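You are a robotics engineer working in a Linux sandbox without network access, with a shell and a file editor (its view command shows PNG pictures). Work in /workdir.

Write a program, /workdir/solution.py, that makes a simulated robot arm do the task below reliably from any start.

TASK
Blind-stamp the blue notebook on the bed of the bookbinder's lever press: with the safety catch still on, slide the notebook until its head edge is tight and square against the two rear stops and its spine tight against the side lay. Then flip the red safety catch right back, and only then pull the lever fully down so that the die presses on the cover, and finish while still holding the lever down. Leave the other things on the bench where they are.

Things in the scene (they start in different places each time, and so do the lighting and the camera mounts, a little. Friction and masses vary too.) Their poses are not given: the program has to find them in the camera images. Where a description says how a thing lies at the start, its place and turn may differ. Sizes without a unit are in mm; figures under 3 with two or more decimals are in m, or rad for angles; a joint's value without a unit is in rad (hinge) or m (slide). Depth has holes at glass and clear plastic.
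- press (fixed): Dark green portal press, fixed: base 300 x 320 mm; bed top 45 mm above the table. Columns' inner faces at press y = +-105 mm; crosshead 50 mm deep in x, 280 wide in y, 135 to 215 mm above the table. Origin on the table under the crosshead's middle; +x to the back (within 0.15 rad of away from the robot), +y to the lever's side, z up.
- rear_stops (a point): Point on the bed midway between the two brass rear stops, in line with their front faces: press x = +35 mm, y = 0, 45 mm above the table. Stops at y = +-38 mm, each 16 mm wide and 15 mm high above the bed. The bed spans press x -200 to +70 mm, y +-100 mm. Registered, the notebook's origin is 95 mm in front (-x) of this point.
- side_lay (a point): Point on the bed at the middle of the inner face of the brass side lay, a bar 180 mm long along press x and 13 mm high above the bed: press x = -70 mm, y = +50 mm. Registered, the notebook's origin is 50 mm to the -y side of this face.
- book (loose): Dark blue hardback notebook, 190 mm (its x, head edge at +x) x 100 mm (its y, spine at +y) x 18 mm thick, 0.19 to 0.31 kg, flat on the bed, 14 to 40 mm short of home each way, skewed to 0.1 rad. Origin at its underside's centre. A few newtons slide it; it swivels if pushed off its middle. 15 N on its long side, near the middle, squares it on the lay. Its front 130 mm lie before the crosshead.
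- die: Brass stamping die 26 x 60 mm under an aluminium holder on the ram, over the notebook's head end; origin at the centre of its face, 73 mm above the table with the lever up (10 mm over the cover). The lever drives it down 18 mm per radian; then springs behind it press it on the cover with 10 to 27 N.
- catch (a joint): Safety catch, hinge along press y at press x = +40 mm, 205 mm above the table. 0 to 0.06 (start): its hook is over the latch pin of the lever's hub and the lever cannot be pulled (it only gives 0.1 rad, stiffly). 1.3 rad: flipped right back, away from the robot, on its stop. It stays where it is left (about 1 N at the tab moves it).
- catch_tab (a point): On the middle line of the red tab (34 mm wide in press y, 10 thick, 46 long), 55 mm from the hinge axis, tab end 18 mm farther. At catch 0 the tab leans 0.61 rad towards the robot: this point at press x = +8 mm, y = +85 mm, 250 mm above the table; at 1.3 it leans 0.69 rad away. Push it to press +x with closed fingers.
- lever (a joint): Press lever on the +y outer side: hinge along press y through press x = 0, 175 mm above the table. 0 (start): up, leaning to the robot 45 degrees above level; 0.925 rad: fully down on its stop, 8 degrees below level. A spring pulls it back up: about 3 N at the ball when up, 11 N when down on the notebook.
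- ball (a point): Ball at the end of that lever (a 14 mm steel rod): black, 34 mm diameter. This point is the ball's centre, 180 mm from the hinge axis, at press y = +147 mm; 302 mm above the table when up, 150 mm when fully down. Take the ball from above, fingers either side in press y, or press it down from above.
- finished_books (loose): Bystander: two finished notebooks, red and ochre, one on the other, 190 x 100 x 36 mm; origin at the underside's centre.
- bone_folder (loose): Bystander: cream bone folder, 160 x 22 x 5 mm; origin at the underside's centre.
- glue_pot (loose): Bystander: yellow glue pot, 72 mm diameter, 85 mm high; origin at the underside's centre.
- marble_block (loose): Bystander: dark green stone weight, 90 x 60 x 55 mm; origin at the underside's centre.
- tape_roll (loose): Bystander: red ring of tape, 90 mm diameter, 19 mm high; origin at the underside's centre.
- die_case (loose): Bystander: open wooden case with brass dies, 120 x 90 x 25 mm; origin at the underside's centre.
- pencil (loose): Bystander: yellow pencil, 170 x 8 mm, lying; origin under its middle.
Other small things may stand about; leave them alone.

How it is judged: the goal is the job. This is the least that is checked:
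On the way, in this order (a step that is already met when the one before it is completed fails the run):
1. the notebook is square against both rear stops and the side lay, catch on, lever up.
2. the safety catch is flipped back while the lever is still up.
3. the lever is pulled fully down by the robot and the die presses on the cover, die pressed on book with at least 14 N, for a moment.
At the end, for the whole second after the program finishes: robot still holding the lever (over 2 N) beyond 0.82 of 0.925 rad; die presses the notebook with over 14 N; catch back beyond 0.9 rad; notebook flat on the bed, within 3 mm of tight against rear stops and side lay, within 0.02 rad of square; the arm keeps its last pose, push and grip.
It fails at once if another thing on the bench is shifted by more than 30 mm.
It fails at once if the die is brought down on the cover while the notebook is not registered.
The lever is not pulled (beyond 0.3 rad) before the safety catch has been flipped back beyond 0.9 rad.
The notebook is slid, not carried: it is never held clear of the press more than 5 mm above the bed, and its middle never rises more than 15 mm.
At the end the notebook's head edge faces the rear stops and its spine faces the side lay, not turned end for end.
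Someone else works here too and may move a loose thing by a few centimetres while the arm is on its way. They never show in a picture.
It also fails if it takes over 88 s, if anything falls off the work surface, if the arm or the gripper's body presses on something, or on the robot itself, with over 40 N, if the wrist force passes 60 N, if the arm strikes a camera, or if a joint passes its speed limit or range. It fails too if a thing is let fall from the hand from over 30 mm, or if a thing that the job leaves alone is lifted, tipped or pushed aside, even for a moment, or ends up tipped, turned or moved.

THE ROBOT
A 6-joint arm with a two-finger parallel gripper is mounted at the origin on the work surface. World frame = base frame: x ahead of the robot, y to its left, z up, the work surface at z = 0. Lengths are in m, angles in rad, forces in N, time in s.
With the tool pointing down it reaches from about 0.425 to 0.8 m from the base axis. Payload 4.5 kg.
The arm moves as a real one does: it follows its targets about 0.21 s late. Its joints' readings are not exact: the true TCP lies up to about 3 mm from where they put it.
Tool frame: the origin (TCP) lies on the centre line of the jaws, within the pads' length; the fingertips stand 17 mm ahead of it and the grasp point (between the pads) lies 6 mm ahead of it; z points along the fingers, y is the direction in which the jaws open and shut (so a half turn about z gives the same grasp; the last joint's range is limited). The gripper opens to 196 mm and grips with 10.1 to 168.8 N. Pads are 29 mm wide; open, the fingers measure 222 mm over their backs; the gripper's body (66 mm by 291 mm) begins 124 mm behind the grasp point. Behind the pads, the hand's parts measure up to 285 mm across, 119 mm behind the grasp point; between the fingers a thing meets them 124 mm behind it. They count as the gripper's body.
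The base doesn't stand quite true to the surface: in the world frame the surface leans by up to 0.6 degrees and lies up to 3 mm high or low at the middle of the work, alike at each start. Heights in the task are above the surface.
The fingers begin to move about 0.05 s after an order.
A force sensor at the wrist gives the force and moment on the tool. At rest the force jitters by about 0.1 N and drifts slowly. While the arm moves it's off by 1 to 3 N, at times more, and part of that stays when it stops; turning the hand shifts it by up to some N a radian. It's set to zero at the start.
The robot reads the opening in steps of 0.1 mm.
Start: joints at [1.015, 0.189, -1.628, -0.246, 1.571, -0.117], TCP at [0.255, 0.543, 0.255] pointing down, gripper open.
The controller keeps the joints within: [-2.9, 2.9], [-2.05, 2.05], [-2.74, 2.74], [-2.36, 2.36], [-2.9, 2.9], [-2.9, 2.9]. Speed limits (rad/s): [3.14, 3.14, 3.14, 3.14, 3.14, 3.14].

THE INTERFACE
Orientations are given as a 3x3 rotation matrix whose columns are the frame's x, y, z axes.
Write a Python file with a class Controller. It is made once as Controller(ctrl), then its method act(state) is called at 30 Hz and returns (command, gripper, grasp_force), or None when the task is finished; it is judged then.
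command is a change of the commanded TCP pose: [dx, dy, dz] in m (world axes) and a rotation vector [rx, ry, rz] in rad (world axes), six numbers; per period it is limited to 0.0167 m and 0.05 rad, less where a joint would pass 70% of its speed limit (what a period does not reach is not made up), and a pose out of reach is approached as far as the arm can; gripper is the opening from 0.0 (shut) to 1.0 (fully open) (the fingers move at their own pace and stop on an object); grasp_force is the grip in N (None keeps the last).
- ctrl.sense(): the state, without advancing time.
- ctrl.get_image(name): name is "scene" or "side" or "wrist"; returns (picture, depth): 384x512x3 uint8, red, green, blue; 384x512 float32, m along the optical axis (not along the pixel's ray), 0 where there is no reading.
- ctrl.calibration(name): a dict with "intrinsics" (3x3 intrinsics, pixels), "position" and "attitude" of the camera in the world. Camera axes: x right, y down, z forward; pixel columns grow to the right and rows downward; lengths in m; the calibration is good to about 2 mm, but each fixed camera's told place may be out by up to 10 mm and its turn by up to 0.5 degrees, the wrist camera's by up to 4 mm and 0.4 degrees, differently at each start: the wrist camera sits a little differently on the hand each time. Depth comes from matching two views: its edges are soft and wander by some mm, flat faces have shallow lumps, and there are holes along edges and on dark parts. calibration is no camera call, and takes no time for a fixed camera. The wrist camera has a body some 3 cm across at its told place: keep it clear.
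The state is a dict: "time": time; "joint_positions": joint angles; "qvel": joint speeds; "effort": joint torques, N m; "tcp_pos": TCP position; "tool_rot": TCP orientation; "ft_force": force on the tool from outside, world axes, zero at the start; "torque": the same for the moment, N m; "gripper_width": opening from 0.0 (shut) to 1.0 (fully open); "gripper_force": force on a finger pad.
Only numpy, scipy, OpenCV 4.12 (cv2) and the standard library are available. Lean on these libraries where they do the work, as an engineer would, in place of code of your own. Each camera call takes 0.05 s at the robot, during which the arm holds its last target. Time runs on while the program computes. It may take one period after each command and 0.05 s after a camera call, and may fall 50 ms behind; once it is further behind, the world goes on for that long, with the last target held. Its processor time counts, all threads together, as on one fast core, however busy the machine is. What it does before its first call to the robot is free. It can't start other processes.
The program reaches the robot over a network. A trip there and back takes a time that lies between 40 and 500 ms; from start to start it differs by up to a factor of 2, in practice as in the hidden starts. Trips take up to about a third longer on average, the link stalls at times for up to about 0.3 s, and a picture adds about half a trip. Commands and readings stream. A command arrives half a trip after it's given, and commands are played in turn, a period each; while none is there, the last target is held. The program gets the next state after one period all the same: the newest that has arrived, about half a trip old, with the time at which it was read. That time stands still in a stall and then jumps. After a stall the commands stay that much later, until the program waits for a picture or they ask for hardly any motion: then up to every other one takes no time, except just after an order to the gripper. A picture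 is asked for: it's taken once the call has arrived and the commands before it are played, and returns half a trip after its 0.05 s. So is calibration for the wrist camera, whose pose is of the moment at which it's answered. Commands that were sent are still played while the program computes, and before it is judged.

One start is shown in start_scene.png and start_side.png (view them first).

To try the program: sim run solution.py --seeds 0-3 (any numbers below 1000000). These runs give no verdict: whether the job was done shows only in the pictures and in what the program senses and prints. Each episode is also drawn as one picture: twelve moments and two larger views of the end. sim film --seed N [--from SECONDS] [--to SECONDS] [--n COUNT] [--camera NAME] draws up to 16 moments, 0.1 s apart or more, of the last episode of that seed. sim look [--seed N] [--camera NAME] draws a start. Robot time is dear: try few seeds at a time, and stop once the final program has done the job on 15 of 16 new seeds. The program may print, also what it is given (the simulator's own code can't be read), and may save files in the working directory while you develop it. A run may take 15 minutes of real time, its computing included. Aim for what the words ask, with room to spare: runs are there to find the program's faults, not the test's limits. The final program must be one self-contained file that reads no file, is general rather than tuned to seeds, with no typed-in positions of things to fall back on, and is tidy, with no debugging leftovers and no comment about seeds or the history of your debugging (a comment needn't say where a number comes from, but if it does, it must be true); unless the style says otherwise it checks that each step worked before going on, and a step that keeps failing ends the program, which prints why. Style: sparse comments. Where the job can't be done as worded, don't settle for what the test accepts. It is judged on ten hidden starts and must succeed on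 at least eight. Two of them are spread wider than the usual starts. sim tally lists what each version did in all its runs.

View /workdir/start_scene.png

View /workdir/start_side.png

```bash
cd /workdir; ls -la; sim --help; sim run --help; sim look --help; sim film --help; nproc; python3 -c "import matplotlib; print(matplotlib.__version__)"
```

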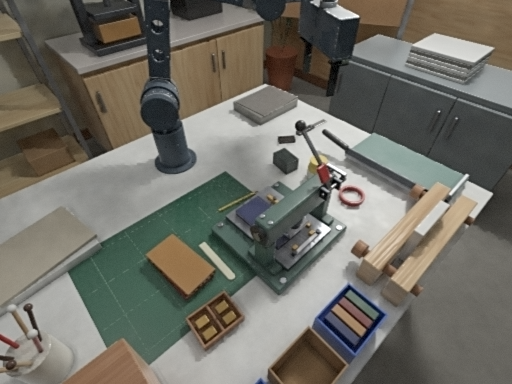

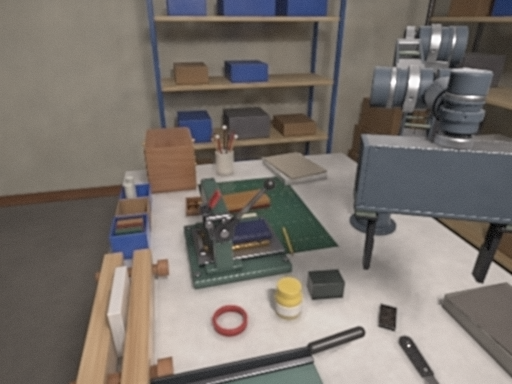

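```text
total 564
drwxr-xr-x  3 agent agent   4096 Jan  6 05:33 .
drwxr-xr-x 23 root  root    4096 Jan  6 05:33 ..
drwxr-xr-x  2 agent agent   4096 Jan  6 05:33 pics
-rw-r--r--  1 agent agent 298406 Jan  1  1970 start_scene.png
-rw-r--r--  1 agent agent 266225 Jan  1  1970 start_side.png
usage: sim [-h] {run,look,film,tally} ...

positional arguments:
  {run,look,film,tally}

options:
  -h, --help            show this help message and exit
usage: sim run [-h] [--seeds SEEDS] [--film] program

positional arguments:
  program

options:
  -h, --help     show this help message and exit
  --seeds SEEDS
  --film
usage: sim look [-h] [--seed SEED] [--camera CAMERA]

options:
  -h, --help       show this help message and exit
  --seed SEED
  --camera CAMERA
usage: sim film [-h] [--seed SEED] [--from START] [--to STOP] [--n N]
                [--camera CAMERA]

options:
  -h, --help       show this help message and exit
  --seed SEED
  --from START
  --to STOP
  --n N
  --camera CAMERA
4
Traceback (most recent call last):
  File "<string>", line 1, in <module>
    import matplotlib; print(matplotlib.__version__)
    ^^^^^^^^^^^^^^^^^
ModuleNotFoundError: No module named 'matplotlib'
```

```bash
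cd /workdir; mkdir -p data; cat > cap.py <<'E'
import numpy as np, pickle, time, os
class Controller:
    def __init__(s, ctrl):
        s.c=ctrl
    def act(s, st):
        d={'st':st}
        for n in ('scene','side','wrist'):
            d[n]=(s.c.get_image(n), s.c.calibration(n))
            print(n, d[n][1], s.c.sense()['time'])
        print(st)
        k=len(os.listdir('data'))
        pickle.dump(d,open(f'data/s{k}.pkl','wb'))
        return None
E
sim run cap.py --seeds 0-5; ls data pics; sim tally
```

```text
seed 0: ran (1.87 s)
  peaks (forces smoothed over 0.04 s; joint_speed as a share of its limit): {'wrist_N': 0.03, 'joint_speed': 0.0}
  printed:
    scene {'intrinsics': array([[295.33607902,   0.        , 253.22637595],
           [  0.        , 295.33607902, 193.58328228],
           [  0.        ,   0.        ,   1.        ]]), 'position': array([ 0.89727648, -0.41624493,  0.80749536]), 'attitude': array([[ 0.70178711,  0.5113038 , -0.49604766],
           [ 0.71237258, -0.49929624,  0.49318209],
           [ 0.00449115, -0.69947958, -0.71463847]])} 0.1333
    side {'intrinsics': array([[351.98746734,   0.        , 252.81751742],
           [  0.        , 351.98746734, 189.7608651 ],
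           [  0.        ,   0.        ,   1.        ]]), 'position': array([0.71287077, 1.01304562, 0.66464978]), 'attitude': array([[-0.97670279,  0.06993205, -0.20288217],
           [ 0.21338013,  0.41699899, -0.88350482],
           [ 0.02281636, -0.90621264, -0.42220618]])} 0.2667
    wrist {'intrinsics': array([[336.54466585,   0.        , 256.41950317],
           [  0.        , 336.54466585, 190.836404  ],
           [  0.        ,   0.        ,   1.        ]]), 'position': array([0.29082207, 0.61138514, 0.48324444]), 'attitude': array([[ 0.90555444, -0.41463985, -0.08969364],
           [-0.42422859, -0.88452122, -0.19404205],
           [ 0.00112164,  0.21376625, -0.9768842 ]])} 0.5333
    {'time': 0.0, 'joint_positions': array([ 1.01499898,  0.18928353, -1.62876783, -0.2456212 ,  1.57080245,
           -0.11700456]), 'qvel': array([ 1.72130879e-03, -1.11594750e-03, -3.71953488e-03, -1.60732056e-03,
           -2.87233513e-03, -6.59324666e-05]), 'effort': array([-5.12479495e-02, -3.74877391e+01,  2.92345163e+01, -8.20138247e+00,
           -1.96411248e-02,  2.71742304e-03]), 'tcp_pos': array([0.25467255, 0.54281613, 0.25471241]), 'tool_rot': array([[ 4.24846231e-01,  9.05265114e-01, -8.67237007e-04],
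           [ 9.05264077e-01, -4.24847071e-01, -1.38466974e-03],
           [-1.62193632e-03, -1.96806786e-04, -9.99998665e-01]]), 'ft_force': array([0., 0., 0.]), 'torque': array([-5.89704563e-05, -8.29733160e-04,  5.01914218e-04]), 'gripper_force': 0.0, 'gripper_width': 1.0001017811704833}
seed 1: ran (1.74 s)
  peaks (forces smoothed over 0.04 s; joint_speed as a share of its limit): {'wrist_N': 0.03, 'joint_speed': 0.0}
  printed:
    scene {'intrinsics': array([[295.33607902,   0.        , 253.22637595],
           [  0.        , 295.33607902, 193.58328228],
           [  0.        ,   0.        ,   1.        ]]), 'position': array([ 0.90219398, -0.43861965,  0.76677659]), 'attitude': array([[ 0.71891886,  0.47971759, -0.50301761],
           [ 0.69503129, -0.48639457,  0.5294826 ],
           [ 0.00933708, -0.73026801, -0.68309696]])} 0.1
    side {'intrinsics': array([[351.98746734,   0.        , 252.81751742],
           [  0.        , 351.98746734, 189.7608651 ],
           [  0.        ,   0.        ,   1.        ]]), 'position': array([0.71219653, 1.02724763, 0.68066902]), 'attitude': array([[-0.97144255,  0.11767151, -0.20604075],
           [ 0.23654732,  0.41233845, -0.87978541],
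           [-0.01856715, -0.90339937, -0.428398  ]])} 0.2333
    wrist {'intrinsics': array([[336.54466585,   0.        , 256.41950317],
           [  0.        , 336.54466585, 190.836404  ],
           [  0.        ,   0.        ,   1.        ]]), 'position': array([0.29082323, 0.61138448, 0.48324256]), 'attitude': array([[ 0.90555452, -0.41463969, -0.0896936 ],
           [-0.42422843, -0.88452133, -0.19404188],
           [ 0.00112156,  0.21376607, -0.97688423]])} 0.4167
    {'time': 0.0, 'joint_positions': array([ 1.01500106,  0.18928543, -1.62877073, -0.24562327,  1.57080303,
           -0.11699905]), 'qvel': array([-0.00071013,  0.00059805, -0.00320095, -0.0002903 ,  0.00389359,
            0.00300198]), 'effort': array([-4.97814094e-02, -3.74966073e+01,  2.92378635e+01, -8.20037815e+00,
           -1.21679630e-02,  6.31004515e-03]), 'tcp_pos': array([0.25467102, 0.54281634, 0.25471021]), 'tool_rot': array([[ 4.24849329e-01,  9.05263659e-01, -8.69178715e-04],
           [ 9.05262618e-01, -4.24850172e-01, -1.38668784e-03],
           [-1.62458884e-03, -1.97701600e-04, -9.99998661e-01]]), 'ft_force': array([0., 0., 0.]), 'torque': array([0.00961708, 0.00641102, 0.00362382]), 'gripper_force': 0.0, 'gripper_width': 1.0001017811704833}
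seed 2: ran (1.83 s)
  peaks (forces smoothed over 0.04 s; joint_speed as a share of its limit): {'wrist_N': 0.03, 'joint_speed': 0.0}
  printed:
    scene {'intrinsics': array([[295.33607902,   0.        , 253.22637595],
           [  0.        , 295.33607902, 193.58328228],
           [  0.        ,   0.        ,   1.        ]]), 'position': array([ 0.91469741, -0.40541837,  0.78840496]), 'attitude': array([[ 0.69232053,  0.50928779, -0.51119295],
           [ 0.72145539, -0.50222733,  0.47672827],
           [-0.01394318, -0.69885167, -0.71513071]])} 0.2083
    side {'intrinsics': array([[351.98746734,   0.        , 252.81751742],
           [  0.        , 351.98746734, 189.7608651 ],
           [  0.        ,   0.        ,   1.        ]]), 'position': array([0.7103655 , 1.03271493, 0.70359526]), 'attitude': array([[-0.97921848,  0.08619936, -0.1835779 ],
           [ 0.20276021,  0.43579311, -0.87691086],
           [ 0.00441283, -0.89590961, -0.44421447]])} 0.3333
    wrist {'intrinsics': array([[336.54466585,   0.        , 256.41950317],
           [  0.        , 336.54466585, 190.836404  ],
           [  0.        ,   0.        ,   1.        ]]), 'position': array([0.29082589, 0.61138673, 0.48324024]), 'attitude': array([[ 0.90555453, -0.41463962, -0.08969385],
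           [-0.42422841, -0.88452134, -0.19404189],
           [ 0.00112133,  0.21376619, -0.97688421]])} 0.5083
    {'time': 0.0, 'joint_positions': array([ 1.01500386,  0.1892855 , -1.62876939, -0.2456214 ,  1.57080077,
           -0.11699738]), 'qvel': array([-0.00114859, -0.0015972 ,  0.00203745,  0.00112463,  0.0021899 ,
           -0.00265131]), 'effort': array([-5.12236547e-02, -3.75025686e+01,  2.92342521e+01, -8.20151729e+00,
           -1.90274780e-02, -4.85918852e-03]), 'tcp_pos': array([0.25467004, 0.54281664, 0.25471045]), 'tool_rot': array([[ 4.24848304e-01,  9.05264142e-01, -8.67572916e-04],
           [ 9.05263098e-01, -4.24849145e-01, -1.38840375e-03],
           [-1.62545974e-03, -1.95520766e-04, -9.99998660e-01]]), 'ft_force': array([0., 0., 0.]), 'torque': array([-0.00014763,  0.00139715,  0.00105358]), 'gripper_force': 0.0, 'gripper_width': 1.0001017811704833}
seed 3: ran (1.74 s)
  peaks (forces smoothed over 0.04 s; joint_speed as a share of its limit): {'wrist_N': 0.03, 'joint_speed': 0.0}
  printed:
    scene {'intrinsics': array([[295.33607902,   0.        , 253.22637595],
           [  0.        , 295.33607902, 193.58328228],
           [  0.        ,   0.        ,   1.        ]]), 'position': array([ 0.91582231, -0.42135044,  0.79084039]), 'attitude': array([[ 0.6958688 ,  0.51122562, -0.50439565],
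           [ 0.71816429, -0.49787048,  0.48617387],
           [-0.00257917, -0.70055218, -0.71359652]])} 0.1
    side {'intrinsics': array([[351.98746734,   0.        , 252.81751742],
           [  0.        , 351.98746734, 189.7608651 ],
           [  0.        ,   0.        ,   1.        ]]), 'position': array([0.69232885, 1.04072623, 0.66732609]), 'attitude': array([[-0.97713125,  0.07860693, -0.19757398],
           [ 0.21254016,  0.38910856, -0.89633766],
           [ 0.00641937, -0.91783195, -0.39691726]])} 0.225
    wrist {'intrinsics': array([[336.54466585,   0.        , 256.41950317],
           [  0.        , 336.54466585, 190.836404  ],
           [  0.        ,   0.        ,   1.        ]]), 'position': array([0.29082309, 0.61138542, 0.48324322]), 'attitude': array([[ 0.90555447, -0.41463981, -0.08969357],
           [-0.42422854, -0.88452122, -0.19404215],
           [ 0.00112173,  0.21376631, -0.97688418]])} 0.4167
    {'time': 0.0, 'joint_positions': array([ 1.01500184,  0.18928513, -1.62877147, -0.24562163,  1.57080584,
           -0.11700015]), 'qvel': array([-0.00172763,  0.001735  ,  0.00018632,  0.00182454, -0.00063518,
           -0.00182561]), 'effort': array([-5.68839027e-02, -3.75125841e+01,  2.92327285e+01, -8.19393008e+00,
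           -1.58361798e-02, -9.57532231e-04]), 'tcp_pos': array([0.25466947, 0.54281633, 0.25470963]), 'tool_rot': array([[ 4.24847626e-01,  9.05264455e-01, -8.72654301e-04],
           [ 9.05263415e-01, -4.24848475e-01, -1.38697585e-03],
           [-1.62632579e-03, -2.00728614e-04, -9.99998657e-01]]), 'ft_force': array([0., 0., 0.]), 'torque': array([-0.00757099,  0.00118583,  0.00577156]), 'gripper_force': 0.0, 'gripper_width': 1.0001017811704833}
seed 4: ran (1.72 s)
  peaks (forces smoothed over 0.04 s; joint_speed as a share of its limit): {'wrist_N': 0.03, 'joint_speed': 0.0}
  printed:
    scene {'intrinsics': array([[295.33607902,   0.        , 253.22637595],
           [  0.        , 295.33607902, 193.58328228],
           [  0.        ,   0.        ,   1.        ]]), 'position': array([ 0.91206498, -0.39758277,  0.79441823]), 'attitude': array([[ 0.6861323 ,  0.49783677, -0.5304536 ],
           [ 0.72739712, -0.4802826 ,  0.49012452],
           [-0.01076562, -0.72214069, -0.69166244]])} 0.1083
    side {'intrinsics': array([[351.98746734,   0.        , 252.81751742],
           [  0.        , 351.98746734, 189.7608651 ],
           [  0.        ,   0.        ,   1.        ]]), 'position': array([0.72731203, 0.99755647, 0.69500853]), 'attitude': array([[-0.96668878,  0.10151962, -0.23496078],
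           [ 0.25572235,  0.42217524, -0.86969773],
           [ 0.01090324, -0.90081176, -0.4340729 ]])} 0.2167
    wrist {'intrinsics': array([[336.54466585,   0.        , 256.41950317],
           [  0.        , 336.54466585, 190.836404  ],
           [  0.        ,   0.        ,   1.        ]]), 'position': array([0.29082296, 0.61138357, 0.48324218]), 'attitude': array([[ 0.90555442, -0.41463988, -0.08969376],
           [-0.42422865, -0.88452114, -0.19404229],
           [ 0.00112164,  0.21376652, -0.97688414]])} 0.4
    {'time': 0.0, 'joint_positions': array([ 1.01500155,  0.18928552, -1.62876998, -0.24561996,  1.57080347,
           -0.11700029]), 'qvel': array([-0.0004212 ,  0.00081083, -0.00119856, -0.00171343, -0.00156342,
            0.00077044]), 'effort': array([-5.24030644e-02, -3.75078158e+01,  2.92326982e+01, -8.19883542e+00,
           -2.50755450e-02, -3.68846867e-03]), 'tcp_pos': array([0.25467026, 0.54281593, 0.25470981]), 'tool_rot': array([[ 4.24847762e-01,  9.05264393e-01, -8.70943642e-04],
           [ 9.05263349e-01, -4.24848608e-01, -1.38870792e-03],
           [-1.62716703e-03, -1.98443908e-04, -9.99998656e-01]]), 'ft_force': array([0., 0., 0.]), 'torque': array([ 0.00134304, -0.00251192,  0.01175457]), 'gripper_force': 0.0, 'gripper_width': 1.0001017811704833}
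seed 5: ran (1.99 s)
  peaks (forces smoothed over 0.04 s; joint_speed as a share of its limit): {'wrist_N': 0.03, 'joint_speed': 0.0}
  printed:
    scene {'intrinsics': array([[295.33607902,   0.        , 253.22637595],
           [  0.        , 295.33607902, 193.58328228],
           [  0.        ,   0.        ,   1.        ]]), 'position': array([ 0.90561996, -0.42659491,  0.79317774]), 'attitude': array([[ 0.70687859,  0.50580965, -0.49444845],
           [ 0.70721808, -0.49269547,  0.50704415],
           [ 0.01285531, -0.70810153, -0.7059936 ]])} 0.1083
    side {'intrinsics': array([[351.98746734,   0.        , 252.81751742],
           [  0.        , 351.98746734, 189.7608651 ],
           [  0.        ,   0.        ,   1.        ]]), 'position': array([0.6923253 , 1.02428323, 0.68687197]), 'attitude': array([[-0.97439197,  0.114388  , -0.19358635],
           [ 0.22364879,  0.40392939, -0.88703002],
           [-0.02327037, -0.90761029, -0.4191683 ]])} 0.4667
    wrist {'intrinsics': array([[336.54466585,   0.        , 256.41950317],
           [  0.        , 336.54466585, 190.836404  ],
           [  0.        ,   0.        ,   1.        ]]), 'position': array([0.29082511, 0.61138712, 0.48324157]), 'attitude': array([[ 0.90555454, -0.41463963, -0.08969361],
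           [-0.42422837, -0.88452132, -0.19404207],
           [ 0.00112162,  0.21376626, -0.97688419]])} 0.6667
    {'time': 0.0, 'joint_positions': array([ 1.015002  ,  0.18928331, -1.62877052, -0.24562481,  1.57080386,
           -0.11700291]), 'qvel': array([ 0.00091849,  0.003689  , -0.00191264, -0.00328217,  0.00114307,
           -0.00012122]), 'effort': array([-5.17341249e-02, -3.75202106e+01,  2.92259245e+01, -8.19571838e+00,
           -2.68906489e-02,  3.16080399e-03]), 'tcp_pos': array([0.25467059, 0.54281719, 0.25471193]), 'tool_rot': array([[ 4.24844993e-01,  9.05265695e-01, -8.67844255e-04],
           [ 9.05264661e-01, -4.24845833e-01, -1.38296970e-03],
           [-1.62065504e-03, -1.98080984e-04, -9.99998667e-01]]), 'ft_force': array([0., 0., 0.]), 'torque': array([-0.01131249, -0.00397873, -0.00096511]), 'gripper_force': 0.0, 'gripper_width': 1.0001017811704833}
6 run
data:
s0.pkl
s1.pkl
s2.pkl
s3.pkl
s4.pkl
s5.pkl

pics:
version 1, cap.py: 6 runs, on seeds 0-5; peak wrist force 0 N, highest fall 0 mm, largest shift of a thing to be left alone 0 mm
The program as it stands hasn't run.
```

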